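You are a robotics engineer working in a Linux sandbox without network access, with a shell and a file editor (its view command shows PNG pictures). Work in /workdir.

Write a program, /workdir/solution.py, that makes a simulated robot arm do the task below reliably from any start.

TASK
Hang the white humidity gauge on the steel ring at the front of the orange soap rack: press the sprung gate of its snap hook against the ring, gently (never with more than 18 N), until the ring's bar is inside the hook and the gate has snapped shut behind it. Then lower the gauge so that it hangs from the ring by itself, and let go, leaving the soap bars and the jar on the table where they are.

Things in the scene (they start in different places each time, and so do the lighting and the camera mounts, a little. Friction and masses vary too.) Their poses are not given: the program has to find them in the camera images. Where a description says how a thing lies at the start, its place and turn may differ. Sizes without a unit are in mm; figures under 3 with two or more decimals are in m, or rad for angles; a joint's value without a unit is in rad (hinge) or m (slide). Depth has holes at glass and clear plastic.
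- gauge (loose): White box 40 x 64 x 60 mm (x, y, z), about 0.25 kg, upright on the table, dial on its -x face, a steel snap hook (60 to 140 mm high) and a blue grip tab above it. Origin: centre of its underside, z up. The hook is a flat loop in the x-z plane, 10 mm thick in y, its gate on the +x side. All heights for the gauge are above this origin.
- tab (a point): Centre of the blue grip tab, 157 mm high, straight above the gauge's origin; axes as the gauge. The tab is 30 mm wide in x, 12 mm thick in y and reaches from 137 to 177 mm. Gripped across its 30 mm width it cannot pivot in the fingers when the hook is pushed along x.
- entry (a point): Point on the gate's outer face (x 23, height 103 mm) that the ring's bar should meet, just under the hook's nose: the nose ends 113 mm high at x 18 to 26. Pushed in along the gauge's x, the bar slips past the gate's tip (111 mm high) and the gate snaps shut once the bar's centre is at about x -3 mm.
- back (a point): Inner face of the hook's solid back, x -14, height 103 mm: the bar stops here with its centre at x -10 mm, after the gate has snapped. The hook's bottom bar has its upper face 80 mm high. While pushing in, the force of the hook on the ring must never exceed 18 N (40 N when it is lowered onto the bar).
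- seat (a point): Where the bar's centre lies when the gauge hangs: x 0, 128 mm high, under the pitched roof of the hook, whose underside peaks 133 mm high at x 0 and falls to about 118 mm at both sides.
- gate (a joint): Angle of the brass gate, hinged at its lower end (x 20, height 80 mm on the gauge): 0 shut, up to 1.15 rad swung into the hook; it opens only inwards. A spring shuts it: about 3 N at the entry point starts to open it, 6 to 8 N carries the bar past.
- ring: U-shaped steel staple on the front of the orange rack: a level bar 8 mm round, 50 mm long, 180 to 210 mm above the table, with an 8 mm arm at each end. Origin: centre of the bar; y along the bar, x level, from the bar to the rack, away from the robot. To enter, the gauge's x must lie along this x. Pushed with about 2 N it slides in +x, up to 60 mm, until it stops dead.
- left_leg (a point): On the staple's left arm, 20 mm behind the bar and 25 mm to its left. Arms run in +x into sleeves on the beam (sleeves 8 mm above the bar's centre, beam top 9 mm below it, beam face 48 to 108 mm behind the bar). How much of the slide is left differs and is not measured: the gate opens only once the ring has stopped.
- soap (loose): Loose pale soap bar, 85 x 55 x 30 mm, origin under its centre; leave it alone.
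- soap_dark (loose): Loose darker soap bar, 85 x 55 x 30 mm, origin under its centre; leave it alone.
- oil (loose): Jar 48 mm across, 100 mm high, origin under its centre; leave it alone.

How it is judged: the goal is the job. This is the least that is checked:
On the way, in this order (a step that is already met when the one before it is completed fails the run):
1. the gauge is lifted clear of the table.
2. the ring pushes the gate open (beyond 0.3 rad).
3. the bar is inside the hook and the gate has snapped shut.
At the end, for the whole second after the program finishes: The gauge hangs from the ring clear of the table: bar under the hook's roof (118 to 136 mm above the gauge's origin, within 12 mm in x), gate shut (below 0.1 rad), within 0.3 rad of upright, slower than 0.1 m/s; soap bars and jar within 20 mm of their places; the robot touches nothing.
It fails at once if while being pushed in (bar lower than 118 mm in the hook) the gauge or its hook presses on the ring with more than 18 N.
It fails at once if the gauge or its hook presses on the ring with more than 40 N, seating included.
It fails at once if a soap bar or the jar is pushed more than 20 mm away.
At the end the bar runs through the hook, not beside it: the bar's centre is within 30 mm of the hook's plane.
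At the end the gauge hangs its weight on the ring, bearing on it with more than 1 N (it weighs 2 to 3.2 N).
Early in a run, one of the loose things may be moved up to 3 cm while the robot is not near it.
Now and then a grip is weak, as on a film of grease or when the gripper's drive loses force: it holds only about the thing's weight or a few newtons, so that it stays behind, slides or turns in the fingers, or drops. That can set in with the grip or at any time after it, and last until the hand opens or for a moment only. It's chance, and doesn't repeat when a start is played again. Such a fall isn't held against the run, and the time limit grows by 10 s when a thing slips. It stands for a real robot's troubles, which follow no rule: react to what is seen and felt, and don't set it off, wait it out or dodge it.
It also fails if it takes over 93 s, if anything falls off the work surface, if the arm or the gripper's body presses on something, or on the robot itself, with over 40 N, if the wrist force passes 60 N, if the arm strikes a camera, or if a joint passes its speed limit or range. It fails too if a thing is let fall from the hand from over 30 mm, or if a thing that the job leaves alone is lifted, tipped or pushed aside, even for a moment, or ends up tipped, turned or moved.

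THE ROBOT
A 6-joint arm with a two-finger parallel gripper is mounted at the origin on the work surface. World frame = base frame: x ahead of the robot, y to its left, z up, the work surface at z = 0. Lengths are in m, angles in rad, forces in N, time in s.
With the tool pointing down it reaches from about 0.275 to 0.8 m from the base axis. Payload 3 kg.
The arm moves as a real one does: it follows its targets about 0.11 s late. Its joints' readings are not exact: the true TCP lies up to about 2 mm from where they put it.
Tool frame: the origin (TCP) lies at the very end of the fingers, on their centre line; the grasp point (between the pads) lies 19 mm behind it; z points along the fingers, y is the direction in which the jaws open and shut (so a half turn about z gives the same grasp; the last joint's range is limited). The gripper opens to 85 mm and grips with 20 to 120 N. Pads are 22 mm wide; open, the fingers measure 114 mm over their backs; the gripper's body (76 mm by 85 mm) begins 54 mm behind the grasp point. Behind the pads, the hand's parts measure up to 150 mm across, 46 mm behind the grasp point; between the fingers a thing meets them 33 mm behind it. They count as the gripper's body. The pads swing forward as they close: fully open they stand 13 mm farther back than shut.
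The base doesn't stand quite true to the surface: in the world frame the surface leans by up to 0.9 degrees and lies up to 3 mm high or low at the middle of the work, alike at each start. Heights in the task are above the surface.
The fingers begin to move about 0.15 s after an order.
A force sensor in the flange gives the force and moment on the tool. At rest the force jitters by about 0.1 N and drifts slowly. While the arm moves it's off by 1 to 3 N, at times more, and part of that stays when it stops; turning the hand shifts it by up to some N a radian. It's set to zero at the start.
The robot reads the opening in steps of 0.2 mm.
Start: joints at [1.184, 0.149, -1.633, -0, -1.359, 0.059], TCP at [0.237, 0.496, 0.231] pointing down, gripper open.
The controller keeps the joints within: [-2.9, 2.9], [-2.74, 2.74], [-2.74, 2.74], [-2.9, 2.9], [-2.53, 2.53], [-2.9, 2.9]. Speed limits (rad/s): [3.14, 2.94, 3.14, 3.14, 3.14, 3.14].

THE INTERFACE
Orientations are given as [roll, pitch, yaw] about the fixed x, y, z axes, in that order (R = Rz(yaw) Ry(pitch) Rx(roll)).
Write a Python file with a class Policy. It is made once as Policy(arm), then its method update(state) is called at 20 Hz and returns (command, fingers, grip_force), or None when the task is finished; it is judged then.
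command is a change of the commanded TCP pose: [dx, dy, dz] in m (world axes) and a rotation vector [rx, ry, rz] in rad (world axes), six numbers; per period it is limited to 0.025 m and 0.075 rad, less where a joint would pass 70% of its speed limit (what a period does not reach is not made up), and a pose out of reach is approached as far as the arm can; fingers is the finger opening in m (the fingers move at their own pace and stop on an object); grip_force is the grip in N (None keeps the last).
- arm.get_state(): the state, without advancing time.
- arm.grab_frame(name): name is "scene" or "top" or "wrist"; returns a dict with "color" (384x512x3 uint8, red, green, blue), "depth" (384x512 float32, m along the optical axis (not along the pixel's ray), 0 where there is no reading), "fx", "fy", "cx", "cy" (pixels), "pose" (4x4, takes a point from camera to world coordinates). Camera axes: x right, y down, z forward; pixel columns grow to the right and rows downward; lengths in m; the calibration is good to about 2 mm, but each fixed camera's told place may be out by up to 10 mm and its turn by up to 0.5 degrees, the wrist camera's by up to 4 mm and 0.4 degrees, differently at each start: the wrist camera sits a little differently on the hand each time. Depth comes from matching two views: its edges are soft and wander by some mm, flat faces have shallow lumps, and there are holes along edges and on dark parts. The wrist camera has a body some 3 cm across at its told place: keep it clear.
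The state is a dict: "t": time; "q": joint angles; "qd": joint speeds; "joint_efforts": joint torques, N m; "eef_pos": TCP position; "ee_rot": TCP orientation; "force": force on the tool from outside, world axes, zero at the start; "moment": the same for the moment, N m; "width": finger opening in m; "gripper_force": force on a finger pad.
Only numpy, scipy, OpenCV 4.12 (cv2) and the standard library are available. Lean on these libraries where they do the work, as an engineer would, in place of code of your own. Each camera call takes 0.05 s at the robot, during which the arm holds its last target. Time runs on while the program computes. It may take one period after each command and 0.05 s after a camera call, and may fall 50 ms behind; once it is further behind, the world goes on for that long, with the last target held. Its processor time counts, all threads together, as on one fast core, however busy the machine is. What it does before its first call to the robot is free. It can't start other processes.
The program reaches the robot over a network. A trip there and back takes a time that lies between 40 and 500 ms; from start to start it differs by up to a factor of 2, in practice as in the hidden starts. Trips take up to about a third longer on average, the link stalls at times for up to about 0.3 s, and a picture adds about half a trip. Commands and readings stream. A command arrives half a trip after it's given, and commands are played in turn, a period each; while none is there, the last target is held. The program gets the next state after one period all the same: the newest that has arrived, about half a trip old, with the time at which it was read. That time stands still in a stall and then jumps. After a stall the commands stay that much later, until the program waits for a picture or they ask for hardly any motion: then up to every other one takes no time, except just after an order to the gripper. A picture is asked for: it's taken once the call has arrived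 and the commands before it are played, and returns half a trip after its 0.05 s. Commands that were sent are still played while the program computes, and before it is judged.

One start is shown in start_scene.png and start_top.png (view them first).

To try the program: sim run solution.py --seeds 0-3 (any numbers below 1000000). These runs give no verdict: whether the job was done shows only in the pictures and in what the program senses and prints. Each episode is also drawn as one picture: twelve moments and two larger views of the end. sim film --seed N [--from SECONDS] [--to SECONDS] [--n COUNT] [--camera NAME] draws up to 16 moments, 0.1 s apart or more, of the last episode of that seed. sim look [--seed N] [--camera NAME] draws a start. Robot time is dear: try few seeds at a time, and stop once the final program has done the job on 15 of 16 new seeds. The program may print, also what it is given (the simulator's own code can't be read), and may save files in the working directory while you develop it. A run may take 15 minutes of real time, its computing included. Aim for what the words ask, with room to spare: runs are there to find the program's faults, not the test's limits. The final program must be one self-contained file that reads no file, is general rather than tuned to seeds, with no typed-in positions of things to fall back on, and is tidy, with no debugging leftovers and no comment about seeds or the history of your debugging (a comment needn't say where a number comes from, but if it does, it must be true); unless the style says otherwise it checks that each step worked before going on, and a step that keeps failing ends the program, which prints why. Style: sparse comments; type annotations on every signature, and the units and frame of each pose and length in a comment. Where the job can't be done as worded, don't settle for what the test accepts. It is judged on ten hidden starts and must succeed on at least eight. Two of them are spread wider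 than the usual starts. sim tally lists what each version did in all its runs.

View /workdir/start_scene.png

View /workdir/start_top.png

```bash
cd /workdir; ls -la; sim --help; sim run --help; sim look --help; sim film --help; nproc; python3 -c "import matplotlib; print(matplotlib.__version__)"
```

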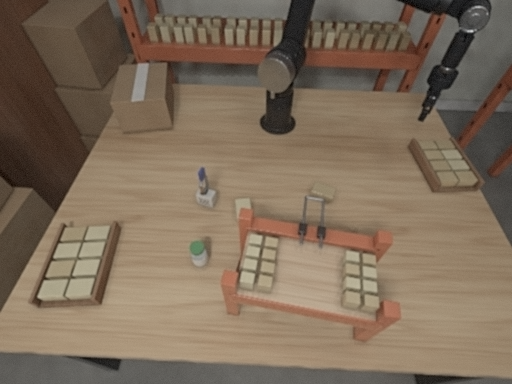

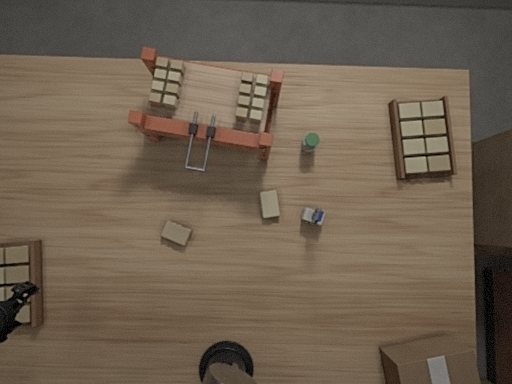

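```text
total 532
drwxr-xr-x  3 agent agent   4096 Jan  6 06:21 .
drwxr-xr-x 23 root  root    4096 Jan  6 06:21 ..
drwxr-xr-x  2 agent agent   4096 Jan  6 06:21 pics
-rw-r--r--  1 agent agent 258519 Jan  1  1970 start_scene.png
-rw-r--r--  1 agent agent 266266 Jan  1  1970 start_top.png
usage: sim [-h] {run,look,film,tally} ...

positional arguments:
  {run,look,film,tally}

options:
  -h, --help            show this help message and exit
usage: sim run [-h] [--seeds SEEDS] [--film] program

positional arguments:
  program

options:
  -h, --help     show this help message and exit
  --seeds SEEDS
  --film
usage: sim look [-h] [--seed SEED] [--camera CAMERA]

options:
  -h, --help       show this help message and exit
  --seed SEED
  --camera CAMERA
usage: sim film [-h] [--seed SEED] [--from START] [--to STOP] [--n N]
                [--camera CAMERA]

options:
  -h, --help       show this help message and exit
  --seed SEED
  --from START
  --to STOP
  --n N
  --camera CAMERA
4
Traceback (most recent call last):
  File "<string>", line 1, in <module>
    import matplotlib; print(matplotlib.__version__)
    ^^^^^^^^^^^^^^^^^
ModuleNotFoundError: No module named 'matplotlib'
```

```bash
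cd /workdir; for s in 1 2 3 4 5 6; do sim look --seed $s --camera top; done; sim look --seed 1 --camera wrist; ls pics; python3 -c "import cv2,scipy,sys;print(cv2.__version__,scipy.__version__,sys.version)"
```

```text
picture: /workdir/pics/look_1.png
picture: /workdir/pics/look_2.png
picture: /workdir/pics/look_3.png
picture: /workdir/pics/look_4.png
picture: /workdir/pics/look_5.png
picture: /workdir/pics/look_6.png
picture: /workdir/pics/look_7.png
look_1.png
look_2.png
look_3.png
look_4.png
look_5.png
look_6.png
look_7.png
4.12.0 1.16.1 3.13.15 (main, Aug  5 2026, 12:25:43) [GCC 15.3.0]
```

```bash
cd /workdir; cat > mont.py <<'E'
import cv2,sys,numpy as np
out,n=sys.argv[1],int(sys.argv[2]); ims=[cv2.imread(f) for f in sys.argv[3:]]
ims=[cv2.resize(i,ims[0].shape[1::-1]) for i in ims]
while len(ims)%n: ims.append(ims[0]*0)
cv2.imwrite(out,np.vstack([np.hstack(ims[i:i+n]) for i in range(0,len(ims),n)]))
E
python3 mont.py m.png 3 pics/look_*.png
```

View /workdir/m.png

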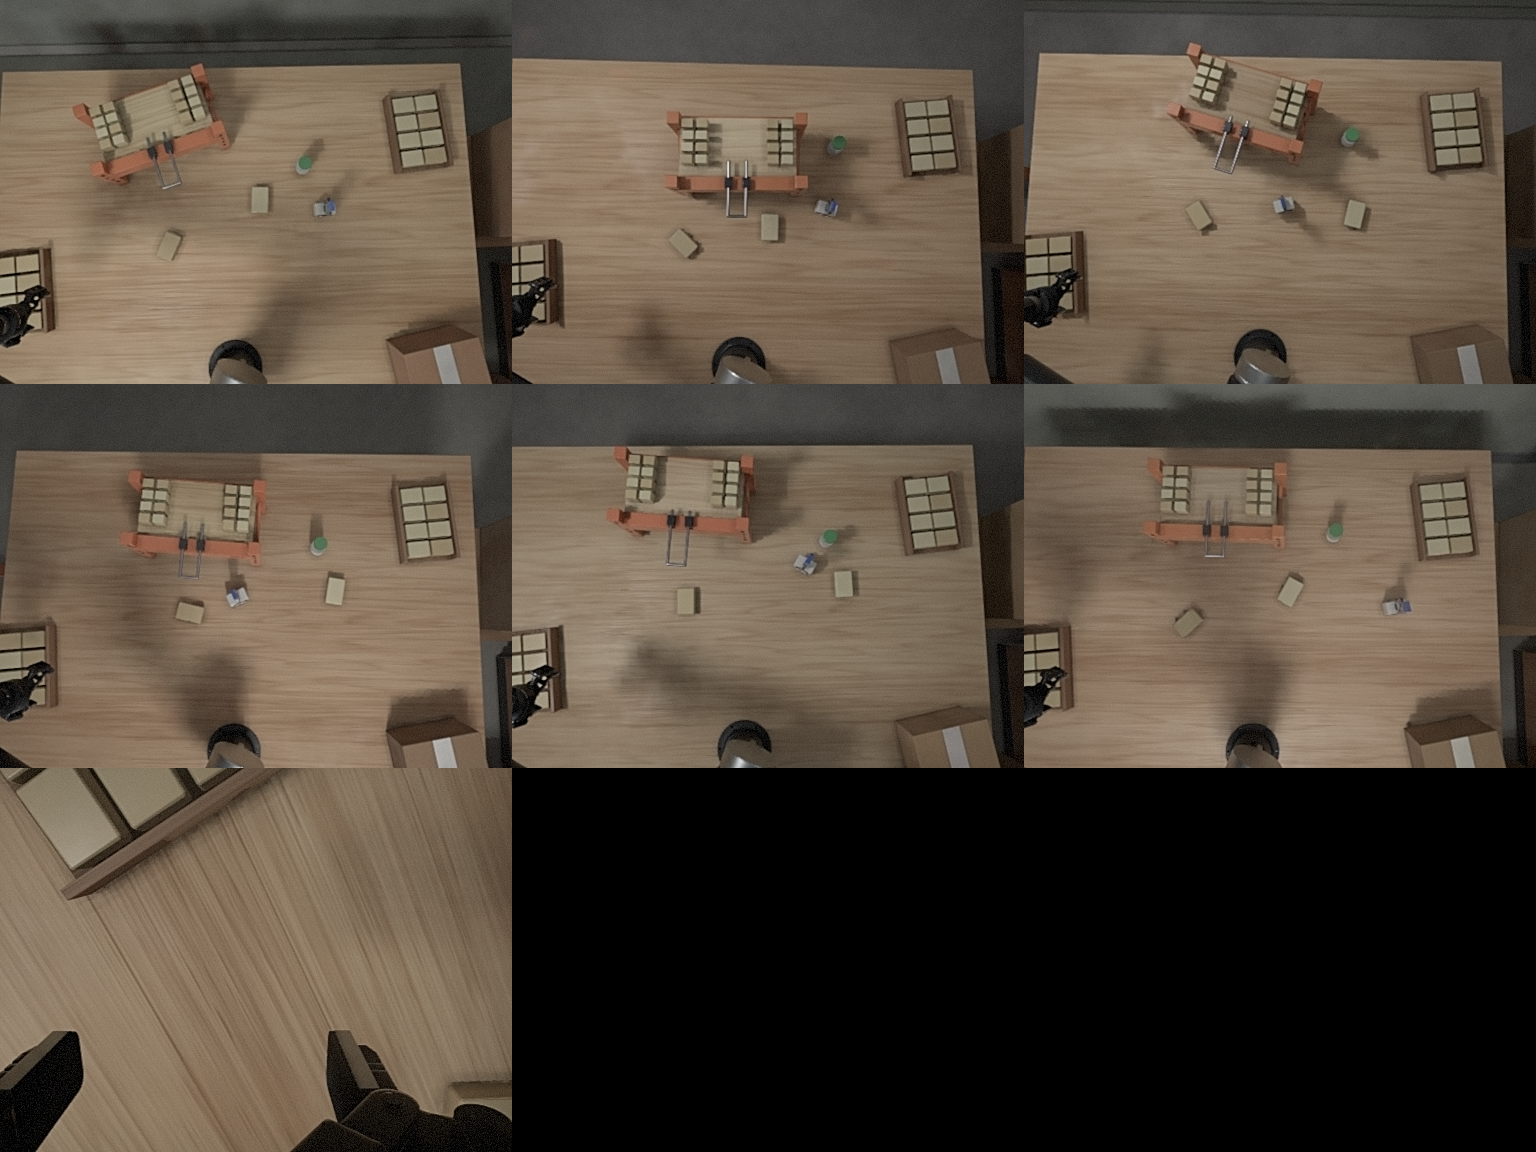

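```bash
cd /workdir; mkdir -p d; cat > p0.py <<'E'
import numpy as np,pickle,time,os
from scipy.spatial.transform import Rotation as Ro
np.set_printoptions(precision=4,suppress=True)
class Policy:
    def __init__(s,arm):
        s.arm=arm
    def update(s,st):
        print(st)
        fr={n:s.arm.grab_frame(n) for n in ('top','scene','wrist')}
        print(s.arm.get_state()['t'])
        for n,f in fr.items(): print(n,list(f),f['fx'],f['fy'],f['cx'],f['cy'],'\n',f['pose'])
        T=np.eye(4);T[:3,:3]=Ro.from_euler('xyz',st['ee_rot']).as_matrix() if np.size(st['ee_rot'])==3 else st['ee_rot'];T[:3,3]=st['eef_pos']
        print(T,'\n',np.linalg.inv(T)@fr['wrist']['pose'])
        pickle.dump((st,fr),open('d/s_%d.pk'%int(abs(fr['top']['pose'][0,3]*1e7)),'wb'))
        return None
E
sim run p0.py --seeds 1-2; ls d
```

```text
seed 1: ran (2.33 s)
  peaks (forces smoothed over 0.04 s; joint_speed as a share of its limit): {'wrist_N': 0.02, 'joint_speed': 0.0}
  printed:
    {'t': 0.0, 'q': array([ 1.1839,  0.1496, -1.6335,  0.0001, -1.3595,  0.0589]), 'qd': array([-0.0002,  0.0005, -0.0017, -0.0001,  0.0025,  0.002 ]), 'joint_efforts': array([ -0.1099, -34.1643,  20.2429,  -0.7098,   0.0359,   0.0075]), 'eef_pos': array([0.237 , 0.496 , 0.2308]), 'ee_rot': array([-3.1416,  0.0011,  1.125 ]), 'force': array([0., 0., 0.]), 'moment': array([0.0088, 0.0059, 0.0033]), 'gripper_force': 0.0, 'width': 0.08537399999999999}
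    0.9333
    top ['color', 'depth', 'fx', 'fy', 'cx', 'cy', 'pose'] 388.74796319497574 388.74796319497574 261.09809434900774 186.21277138508074 
     [[-0.0199 -0.9936  0.111   0.4256]
     [-0.9998  0.0192 -0.0074 -0.0705]
     [ 0.0052 -0.1111 -0.9938  1.2949]
     [ 0.      0.      0.      1.    ]]
    scene ['color', 'depth', 'fx', 'fy', 'cx', 'cy', 'pose'] 287.3413938930506 287.3413938930506 256.2400908234862 196.10030141574495 
     [[ 0.014   0.7824 -0.6226  1.1262]
     [ 0.9999 -0.0124  0.0069 -0.0806]
     [-0.0023 -0.6227 -0.7825  0.8484]
     [ 0.      0.      0.      1.    ]]
    wrist ['color', 'depth', 'fx', 'fy', 'cx', 'cy', 'pose'] 410.433981678598 410.433981678598 256.17735307583547 191.54787946877218 
     [[ 0.9022 -0.4146 -0.1189  0.2812]
     [-0.4313 -0.8676 -0.2474  0.5522]
     [-0.0006  0.2745 -0.9616  0.3735]
     [ 0.      0.      0.      1.    ]]
    [[ 0.4312  0.9023 -0.0005  0.237 ]
     [ 0.9023 -0.4312 -0.001   0.496 ]
     [-0.0011 -0.     -1.      0.2308]
     [ 0.      0.      0.      1.    ]] 
     [[-0.0001 -0.9619 -0.2735  0.0695]
     [ 1.      0.0001 -0.0006  0.0156]
     [ 0.0006 -0.2735  0.9619 -0.1428]
     [ 0.      0.      0.      1.    ]]
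seed 2: ran (2.57 s)
  peaks (forces smoothed over 0.04 s; joint_speed as a share of its limit): {'wrist_N': 0.02, 'joint_speed': 0.0}
  printed:
    {'t': 0.0, 'q': array([ 1.1839,  0.1496, -1.6335,  0.0001, -1.3595,  0.0589]), 'qd': array([-0.0005, -0.0009,  0.0015,  0.0008,  0.0014, -0.0014]), 'joint_efforts': array([ -0.1116, -34.1713,  20.2386,  -0.7112,   0.0278,  -0.0057]), 'eef_pos': array([0.237 , 0.496 , 0.2308]), 'ee_rot': array([-3.1416,  0.0011,  1.125 ]), 'force': array([0., 0., 0.]), 'moment': array([-0.0001,  0.0013,  0.001 ]), 'gripper_force': 0.0, 'width': 0.08537399999999999}
    1.1417
    top ['color', 'depth', 'fx', 'fy', 'cx', 'cy', 'pose'] 388.74796319497574 388.74796319497574 261.09809434900774 186.21277138508074 
     [[ 0.0141 -0.994   0.1081  0.4406]
     [-0.9992 -0.0179 -0.0344 -0.0554]
     [ 0.0361 -0.1075 -0.9935  1.3044]
     [ 0.      0.      0.      1.    ]]
    scene ['color', 'depth', 'fx', 'fy', 'cx', 'cy', 'pose'] 287.3413938930506 287.3413938930506 256.2400908234862 196.10030141574495 
     [[-0.0487  0.7891 -0.6123  1.1398]
     [ 0.9986  0.0261 -0.0457 -0.0507]
     [-0.0201 -0.6137 -0.7893  0.872 ]
     [ 0.      0.      0.      1.    ]]
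    wrist ['color', 'depth', 'fx', 'fy', 'cx', 'cy', 'pose'] 410.433981678598 410.433981678598 256.17735307583547 191.54787946877218 
     [[ 0.9022 -0.4146 -0.1189  0.2812]
     [-0.4313 -0.8676 -0.2474  0.5522]
     [-0.0006  0.2745 -0.9616  0.3735]
     [ 0.      0.      0.      1.    ]]
    [[ 0.4312  0.9023 -0.0005  0.237 ]
     [ 0.9023 -0.4312 -0.001   0.496 ]
     [-0.0011 -0.     -1.      0.2308]
     [ 0.      0.      0.      1.    ]] 
     [[-0.0001 -0.9619 -0.2735  0.0695]
     [ 1.      0.0001 -0.0006  0.0156]
     [ 0.0006 -0.2735  0.9619 -0.1428]
     [ 0.      0.      0.      1.    ]]
2 run
s_4255887.pk
s_4405906.pk
```

```bash
cd /workdir; cat > u.py <<'E'
import numpy as np,cv2,pickle,glob
np.set_printoptions(precision=4,suppress=True,linewidth=160)
def cloud(f):
    d=f['depth'];v,u=np.indices(d.shape)
    P=np.stack([(u-f['cx'])/f['fx']*d,(v-f['cy'])/f['fy']*d,d],-1)@f['pose'][:3,:3].T+f['pose'][:3,3]
    P[d<=0]=np.nan;return P
def viz(f,lo=-.01,hi=.25):
    z=cloud(f)[...,2];c=cv2.applyColorMap(np.clip(np.nan_to_num((z-lo)/(hi-lo)*255),0,255).astype('u1'),cv2.COLORMAP_TURBO);c[np.isnan(z)]=0
    return np.hstack([f['color'][...,::-1],c])
E
python3 -c "
from u import *
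st,fr=pickle.load(open('d/s_4255887.pk','rb'))
a=viz(fr['top']);b=viz(fr['scene'])
a=np.hstack([a[40:260,60:360],a[40:260,572:872]]);b=np.hstack([b[130:350,150:450],b[130:350,662:962]])
cv2.imwrite('m.png',cv2.resize(np.vstack([a,b]),None,fx=2.5,fy=2.5,interpolation=0))"
```

View /workdir/m.png

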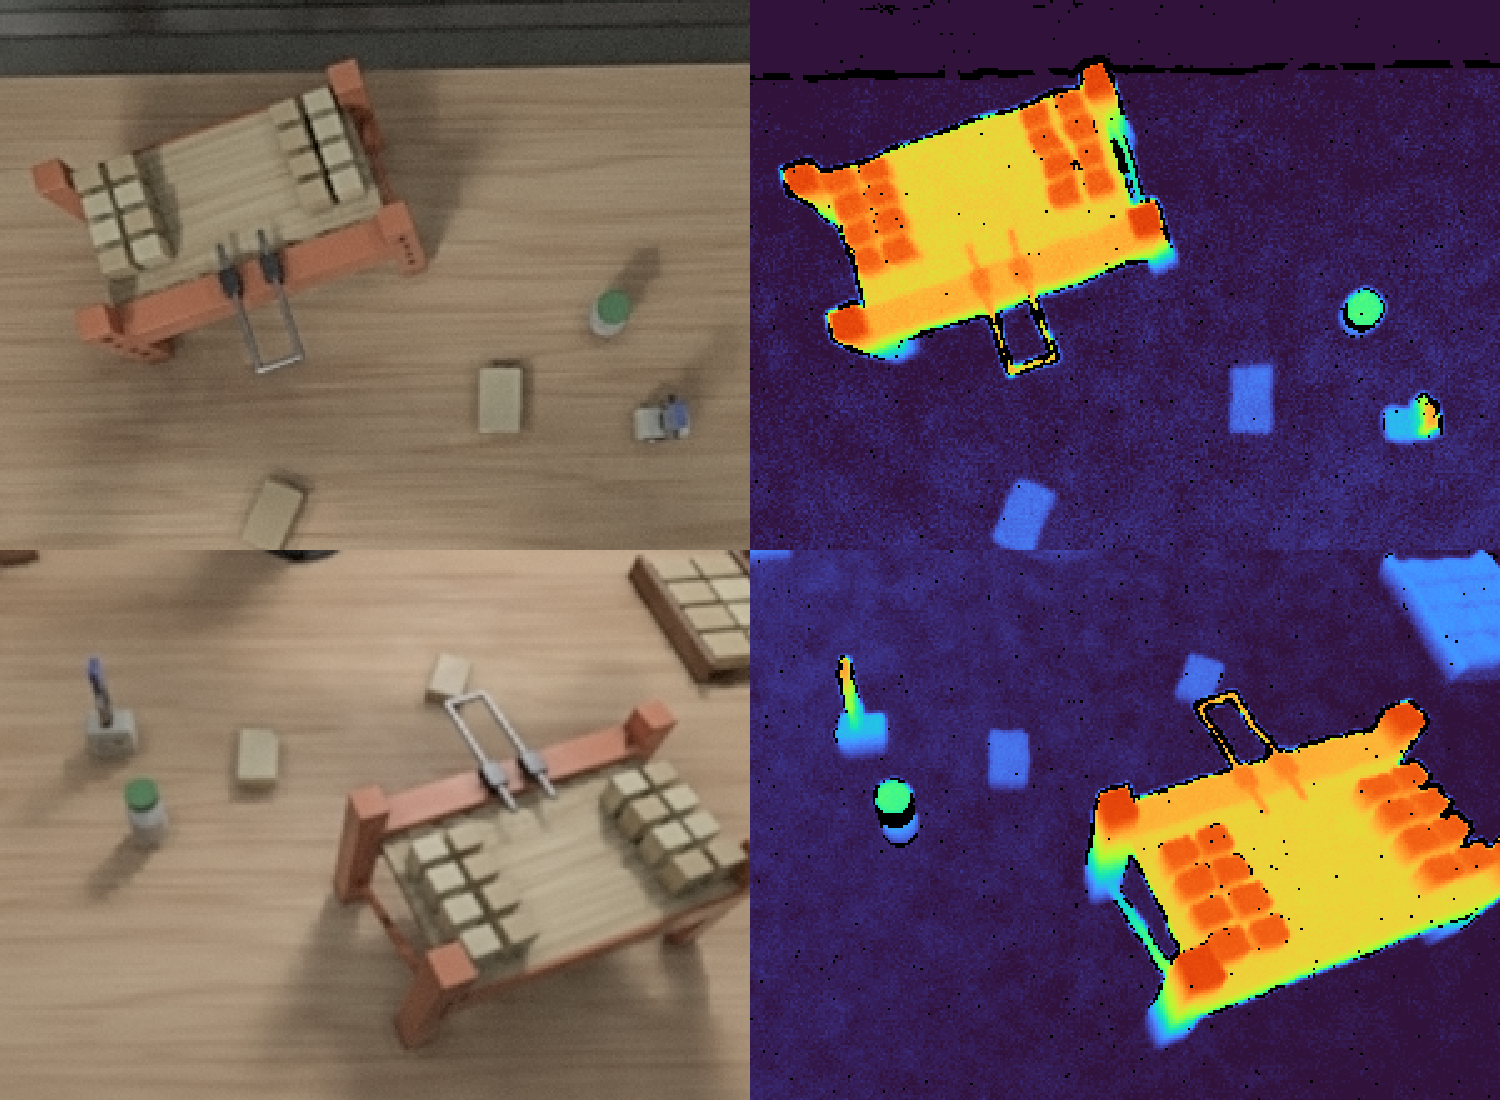

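```bash
cd /workdir; cat > p1.py <<'E'
import numpy as np,pickle,cv2
from scipy import ndimage as ni
from scipy.spatial.transform import Rotation as Ro
np.set_printoptions(precision=4,suppress=True)
def cloud(f):
    d=f['depth'];v,u=np.indices(d.shape)
    P=np.stack([(u-f['cx'])/f['fx']*d,(v-f['cy'])/f['fy']*d,d],-1)@f['pose'][:3,:3].T+f['pose'][:3,3]
    P[d<=0]=np.nan;return P
def down(y): return Ro.from_euler('xyz',[np.pi,0,y])
def big(m):
    l,n=ni.label(m);return l==1+np.argmax(np.bincount(l.ravel())[1:])
class Policy:
    def __init__(s,arm):
        s.arm=arm;s.g=s.run();s.w=.085;s.F=60;s.fr={};s.log=[]
    def update(s,st):
        s.st=st;s.log.append(st)
        c=next(s.g,None)
        return None if c is None else (c,s.w,s.F)
    def move(s,p,R,v=.3,w=1.2):
        p=np.array(p);d=p-s.p;r=(R*s.R.inv()).as_rotvec()
        n=int(max(4,1.5*np.linalg.norm(d)/v*20,1.5*np.linalg.norm(r)/w*20))+1
        u=np.linspace(0,1,n+1);u=np.diff(3*u*u-2*u**3)
        for k in u: yield np.r_[d*k,r*k]
        s.p,s.R=p,R
    def wait(s,n):
        for _ in range(n): yield np.zeros(6)
    def snap(s,k):
        yield from s.wait(6)
        s.fr[k]=f=s.arm.grab_frame('wrist');yield from s.wait(1);f['st']=s.st
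        print(k,s.st['t'],s.st['eef_pos']-s.p,s.st['q'],s.st['force'],s.st['width'])
    def run(s):
        s.p=s.st['eef_pos'].copy();s.R=Ro.from_euler('xyz',s.st['ee_rot'])
        f=s.fr['top']=s.arm.grab_frame('top');P=cloud(f);h=cv2.cvtColor(f['color'],cv2.COLOR_RGB2HSV)
        blue=(h[...,0]>100)&(h[...,0]<130)&(h[...,1]>70)&(P[...,2]>.1)&(P[...,2]<.2)&(P[...,0]>.2)
        tab=np.median(P[big(blue)],0)
        m=big(ni.binary_opening((P[...,2]>.13)&(P[...,2]<.27)&(P[...,0]>.3),iterations=3))
        c,wh,a=cv2.minAreaRect(P[m][:,:2].astype('f4'));a=np.radians(a)
        if wh[0]>wh[1]: a+=np.pi/2
        a=(a+np.pi/2)%np.pi-np.pi/2;ex=np.array([np.cos(a),np.sin(a),0]);ey=np.array([-ex[1],ex[0],0])
        bar=np.r_[c,0]-ex*(min(wh)/2+.07);print(tab,c,wh,a,bar)
        Z=np.array([0,0,1.]);R=down(a-np.pi/2)
        yield from s.move(s.p+Z*.1,down(.6))
        yield from s.move(bar+Z*.32,R);yield from s.snap('r1')
        yield from s.move(bar+Z*.26,R);yield from s.snap('r2')
        yield from s.move(bar+Z*.26-ey*.05,R);yield from s.snap('r3')
        yield from s.move(bar+Z*.30,R)
        tab[2]=0;R=down(-np.pi/2)
        yield from s.move(tab+Z*.28,R);yield from s.snap('g1')
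        yield from s.move(tab+Z*.22-[0,.04,0],R);yield from s.snap('g2')
        yield from s.move(tab+Z*.21,R);yield from s.snap('g3')
        pickle.dump((s.log,s.fr),open('d/w_%d.pk'%int(abs(f['pose'][0,3]*1e7)),'wb'))
E
sim run p1.py --seeds 1-3; python3 -c "
from u import *
for i,n in enumerate(sorted(glob.glob('d/w_*'))):
  l,fr=pickle.load(open(n,'rb'))
  cv2.imwrite('m%d.png'%i,np.hstack([np.vstack([viz(fr[k+j]) for j in '123']) for k in 'rg']))"
```

View /workdir/m0.png

```text
seed 1: ran (13.1 s)
  peaks (forces smoothed over 0.04 s; joint_speed as a share of its limit): {'wrist_N': 1.76, 'joint_speed': 0.34}
  printed:
    [ 0.4901 -0.2811  0.167 ] (0.7421929240226746, 0.25406238436698914) (0.2457897961139679, 0.42681294679641724) 0.28961174445874205 [0.5573 0.199  0.    ]
    r1 4.05 [-0.0002  0.0006  0.0006] [ 0.3986  0.2323 -1.3594  0.0001 -1.5499  1.6797] [-6.1438  4.7403 -0.6602] 0.085002
    r2 5.1 [0.0004 0.0003 0.0009] [ 0.3986  0.2462 -1.4621 -0.0015 -1.4336  1.6797] [-5.0747  4.2426  0.3803] 0.085002
    r3 6.05 [ 0.0001 -0.0007 -0.0009] [ 0.3128  0.2462 -1.4657 -0.0015 -1.4325  1.5956] [-5.6032  4.1665  0.3244] 0.085002
    g1 9.55 [-0.0001  0.0001  0.0009] [-0.4625  0.1663 -1.5142 -0.0015 -1.4601  1.1085] [-4.8646  5.2252  0.2522] 0.085002
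    g2 10.6417 [ 0.0001 -0.0002 -0.0002] [-0.5241  0.2501 -1.5403 -0.0015 -1.352   1.0472] [-4.4418  4.9272  0.1565] 0.085002
    g3 11.6 [-0.0002  0.0001  0.0003] [-0.4633  0.2001 -1.6179 -0.0002 -1.3235  1.1084] [-4.6072  4.6087 -0.0709] 0.085002
seed 2: ran (13.08 s)
  peaks (forces smoothed over 0.04 s; joint_speed as a share of its limit): {'wrist_N': 1.75, 'joint_speed': 0.34}
  printed:
    [ 0.5081 -0.2693  0.1801] (0.6622681021690369, 0.009214594960212708) (0.4112870991230011, 0.24240678548812866) -0.0033092439705324495 [0.4711 0.0098 0.    ]
    r1 4.5333 [-0.      0.0005  0.0005] [ 0.0909 -0.0899 -1.6988 -0.0003 -1.5329  1.665 ] [-2.0467  0.8213  1.3089] 0.085002
    r2 5.6583 [0.0006 0.0002 0.0009] [ 0.0909 -0.0732 -1.8021 -0.0015 -1.4122  1.665 ] [-2.4085  0.3919  0.4915] 0.085002
    r3 6.75 [-0.0014 -0.0002 -0.0011] [-0.016  -0.0702 -1.8034 -0.0015 -1.4119  1.5592] [-2.7652  0.6072 -0.2539] 0.085002
    g1 9.325 [0.0001 0.0005 0.0012] [-0.4295  0.1926 -1.4839 -0.0015 -1.464   1.1408] [-2.0721  0.0552 -0.4804] 0.085002
    g2 10.5083 [-0.0001 -0.0005 -0.0002] [-0.4925  0.2731 -1.5126 -0.0015 -1.3566  1.0795] [-2.2748 -0.1023 -0.217 ] 0.085002
    g3 11.5333 [-0.0001  0.0001  0.0005] [-0.431   0.2259 -1.5877 -0.0001 -1.3278  1.1407] [-2.9146 -0.2314  0.2179] 0.085002
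seed 3: ran (12.63 s)
  peaks (forces smoothed over 0.04 s; joint_speed as a share of its limit): {'wrist_N': 1.81, 'joint_speed': 0.34}
  printed:
    [ 0.4903 -0.0703  0.1764] (0.7874307036399841, 0.04505200684070587) (0.3985998034477234, 0.24182778596878052) -0.2701233641023011 [0.6034 0.096  0.    ]
    r1 4.7833 [-0.0001  0.0005  0.0006] [ 0.2116  0.2853 -1.2963  0.0001 -1.5604  2.0526] [-2.3685 -2.0814 -0.2343] 0.085002
    r2 5.8583 [0.0004 0.0001 0.0009] [ 0.2116  0.2976 -1.4003 -0.0015 -1.4443  2.0526] [-0.6882 -2.2815 -0.6662] 0.085002
    r3 6.8833 [ 0.0002 -0.0012  0.0006] [ 0.1344  0.2461 -1.4627 -0.0015 -1.4332  1.9776] [-1.4789 -1.2308 -0.1156] 0.085002
    g1 9.025 [0.0002 0.0007 0.0004] [-0.0746 -0.0158 -1.7076 -0.0015 -1.4508  1.4953] [-0.8694 -1.3305 -1.0559] 0.085002
    g2 10.15 [-0.0001 -0.0002  0.0009] [-0.1562  0.0303 -1.7813 -0.0015 -1.3293  1.4154] [-1.1066 -1.9285 -0.4186] 0.085002
    g3 11.1167 [ 0.0003 -0.0004  0.0006] [-0.0767  0.0198 -1.8131 -0.0015 -1.3086  1.495 ] [-0.7153 -2.2684 -1.0692] 0.085002
seed 1 drawn, picture: /workdir/pics/film_5_1.png
seed 2 drawn, picture: /workdir/pics/film_5_2.png
seed 3 drawn, picture: /workdir/pics/film_5_3.png
3 run
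```

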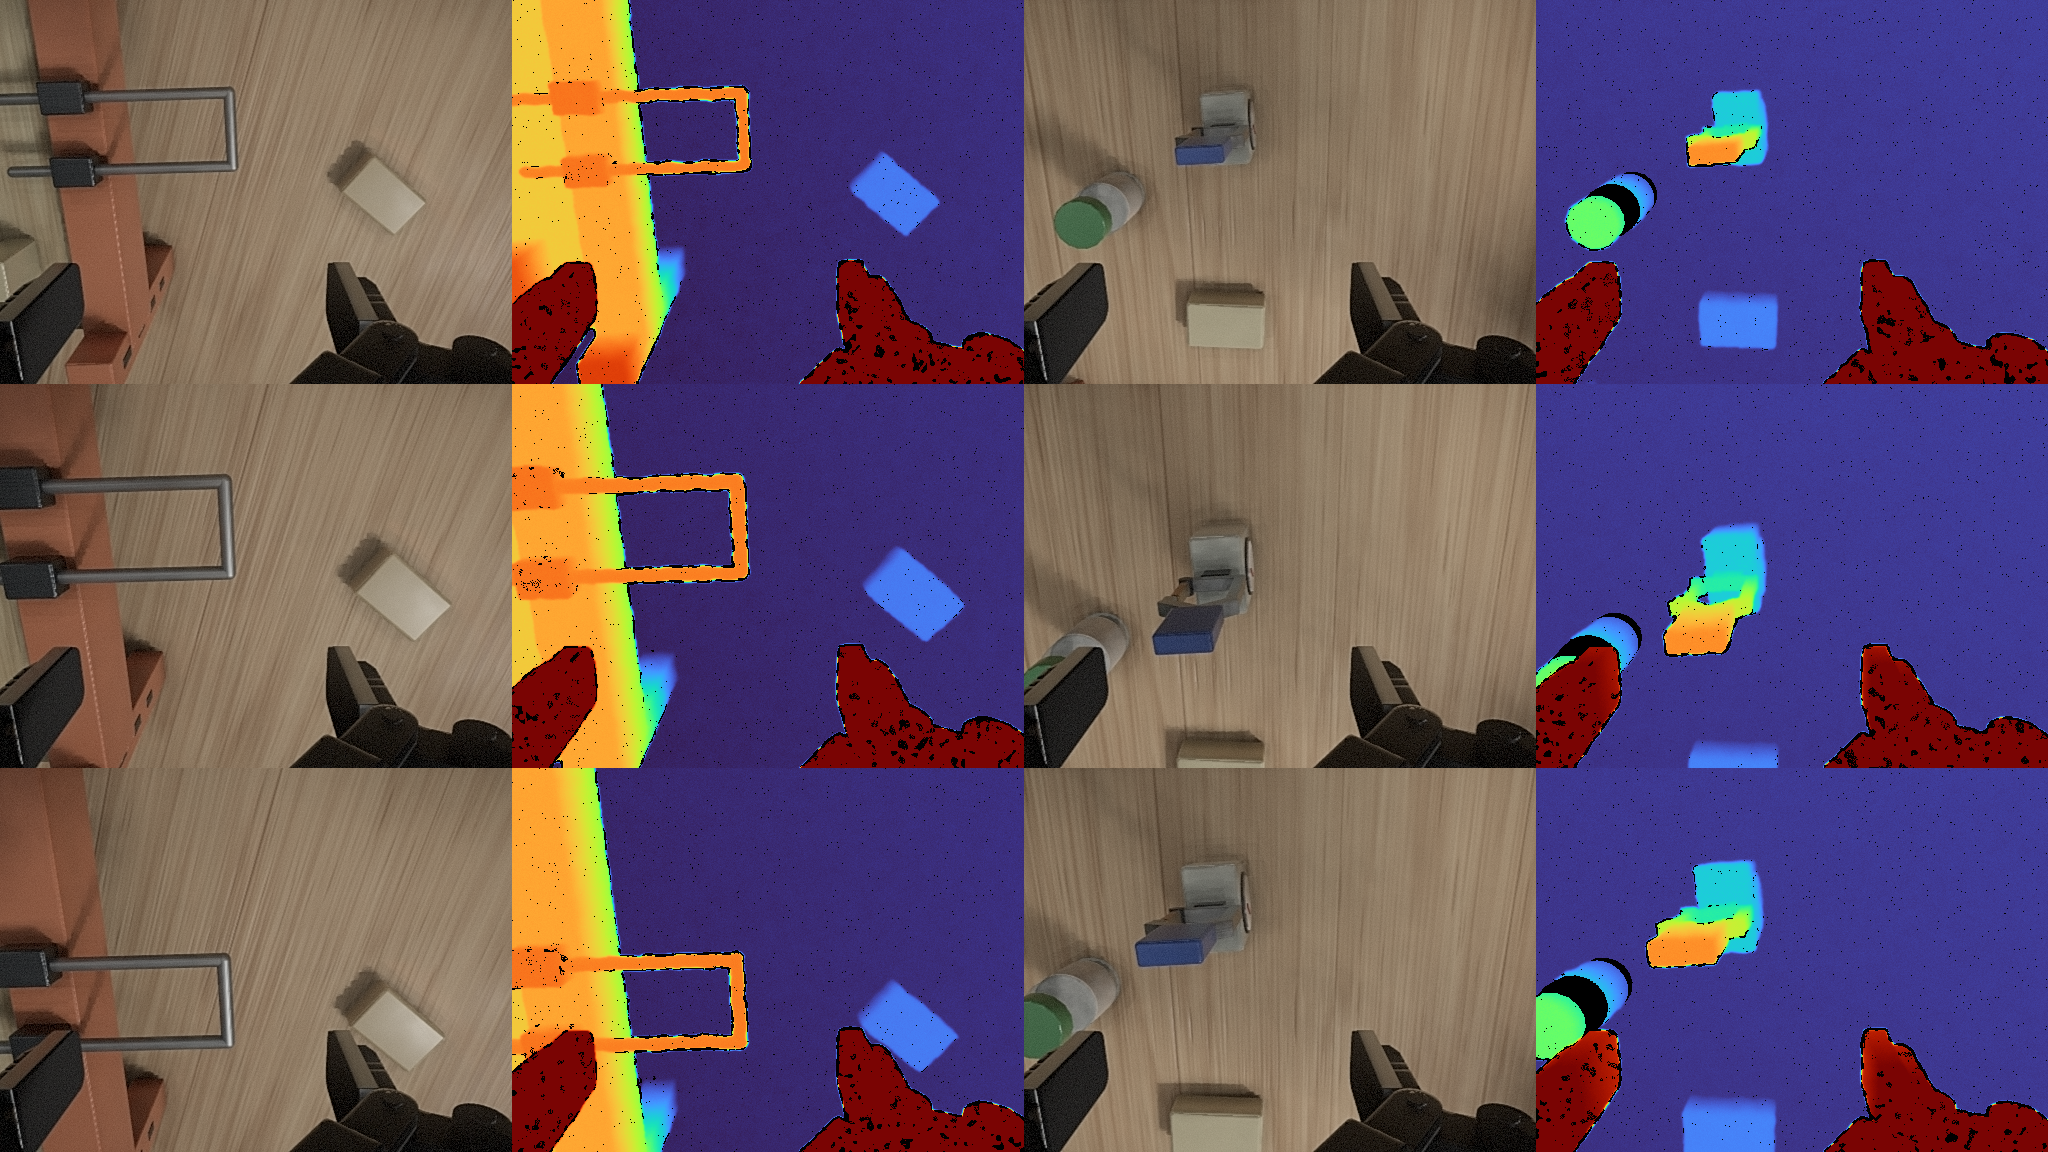

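```bash
cd /workdir; cat >> u.py <<'E'
def scat(P,C,ax,c,half,S=500):
    im=np.full((S,S,3),255,'u1');k=S/(2*half)
    for g in np.arange(-round(half,2),half,.01):
        i=int(S/2+g*k)
        if 0<=i<S: im[i,:]=225;im[:,i]=225
    x=((P[:,ax[0]]-c[ax[0]])*k+S/2).astype(int);y=(S/2-(P[:,ax[1]]-c[ax[1]])*k).astype(int)
    ok=(x>=0)&(x<S-1)&(y>=0)&(y<S-1)
    im[y[ok],x[ok]]=C[ok,::-1];im[y[ok]+1,x[ok]]=C[ok,::-1]
    return im
E
python3 -c "
from u import *
rows=[]
for i,n in enumerate(sorted(glob.glob('d/w_*'))):
  l,fr=pickle.load(open(n,'rb'))
  f=fr['g2'];P=cloud(f);h=cv2.cvtColor(f['color'],cv2.COLOR_RGB2HSV)
  b=(h[...,0]>100)&(h[...,0]<130)&(h[...,1]>70)&(P[...,2]>.1)&(P[...,2]<.2)
  c=np.median(P[b],0);print(c,np.percentile(P[b][:,2],[50,80,95]),np.median(h[b],0));c[2]=.09
  m=np.linalg.norm(P[...,:2]-c[:2],axis=-1)<.06
  v,u=np.nonzero(b);v=int(v.mean());u=int(u.mean())
  crop=cv2.resize(cv2.convertScaleAbs(f['color'][v-130:v+40,u-60:u+110,::-1],alpha=1.6),(500,500),interpolation=2)
  rows.append(np.hstack([crop]+[scat(P[m],f['color'][m],a,c,.1) for a in((0,1),(0,2),(1,2))]))
cv2.imwrite('m.png',np.vstack(rows))
rows=[]
for i,n in enumerate(sorted(glob.glob('d/w_*'))):
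  l,fr=pickle.load(open(n,'rb'))
  f=fr['r2'];P=cloud(f);R=f['pose'][:3,0];ex=-R*[1,1,0];M=np.array([ex,[-ex[1],ex[0],0],[0,0,1]])
  P=(P-f['st']['eef_pos']*[1,1,0])@M.T;m=(P[...,2]>.1)&(P[...,2]<.25)&(abs(P[...,1])<.06)
  m2=m&(P[...,0]<.03)
  rows.append(np.hstack([scat(P[m],f['color'][m],(0,1),[.04,0,.19],.08,600),scat(P[m],f['color'][m],(0,2),[.04,0,.19],.08,600),scat(P[m2],f['color'][m2],(1,2),[.04,0,.19],.05,600)]))
cv2.imwrite('m1.png',np.vstack(rows))
"
```

View /workdir/m.png

View /workdir/m1.png

```text
[ 0.5225 -0.3059  0.1804] [0.1804 0.1809 0.1815] [113. 123.  91.]
[ 0.5125 -0.2622  0.1789] [0.1789 0.1794 0.18  ] [114.  90. 135.]
[ 0.5075 -0.0755  0.1804] [0.1804 0.1809 0.1815] [113.  90. 123.]
```

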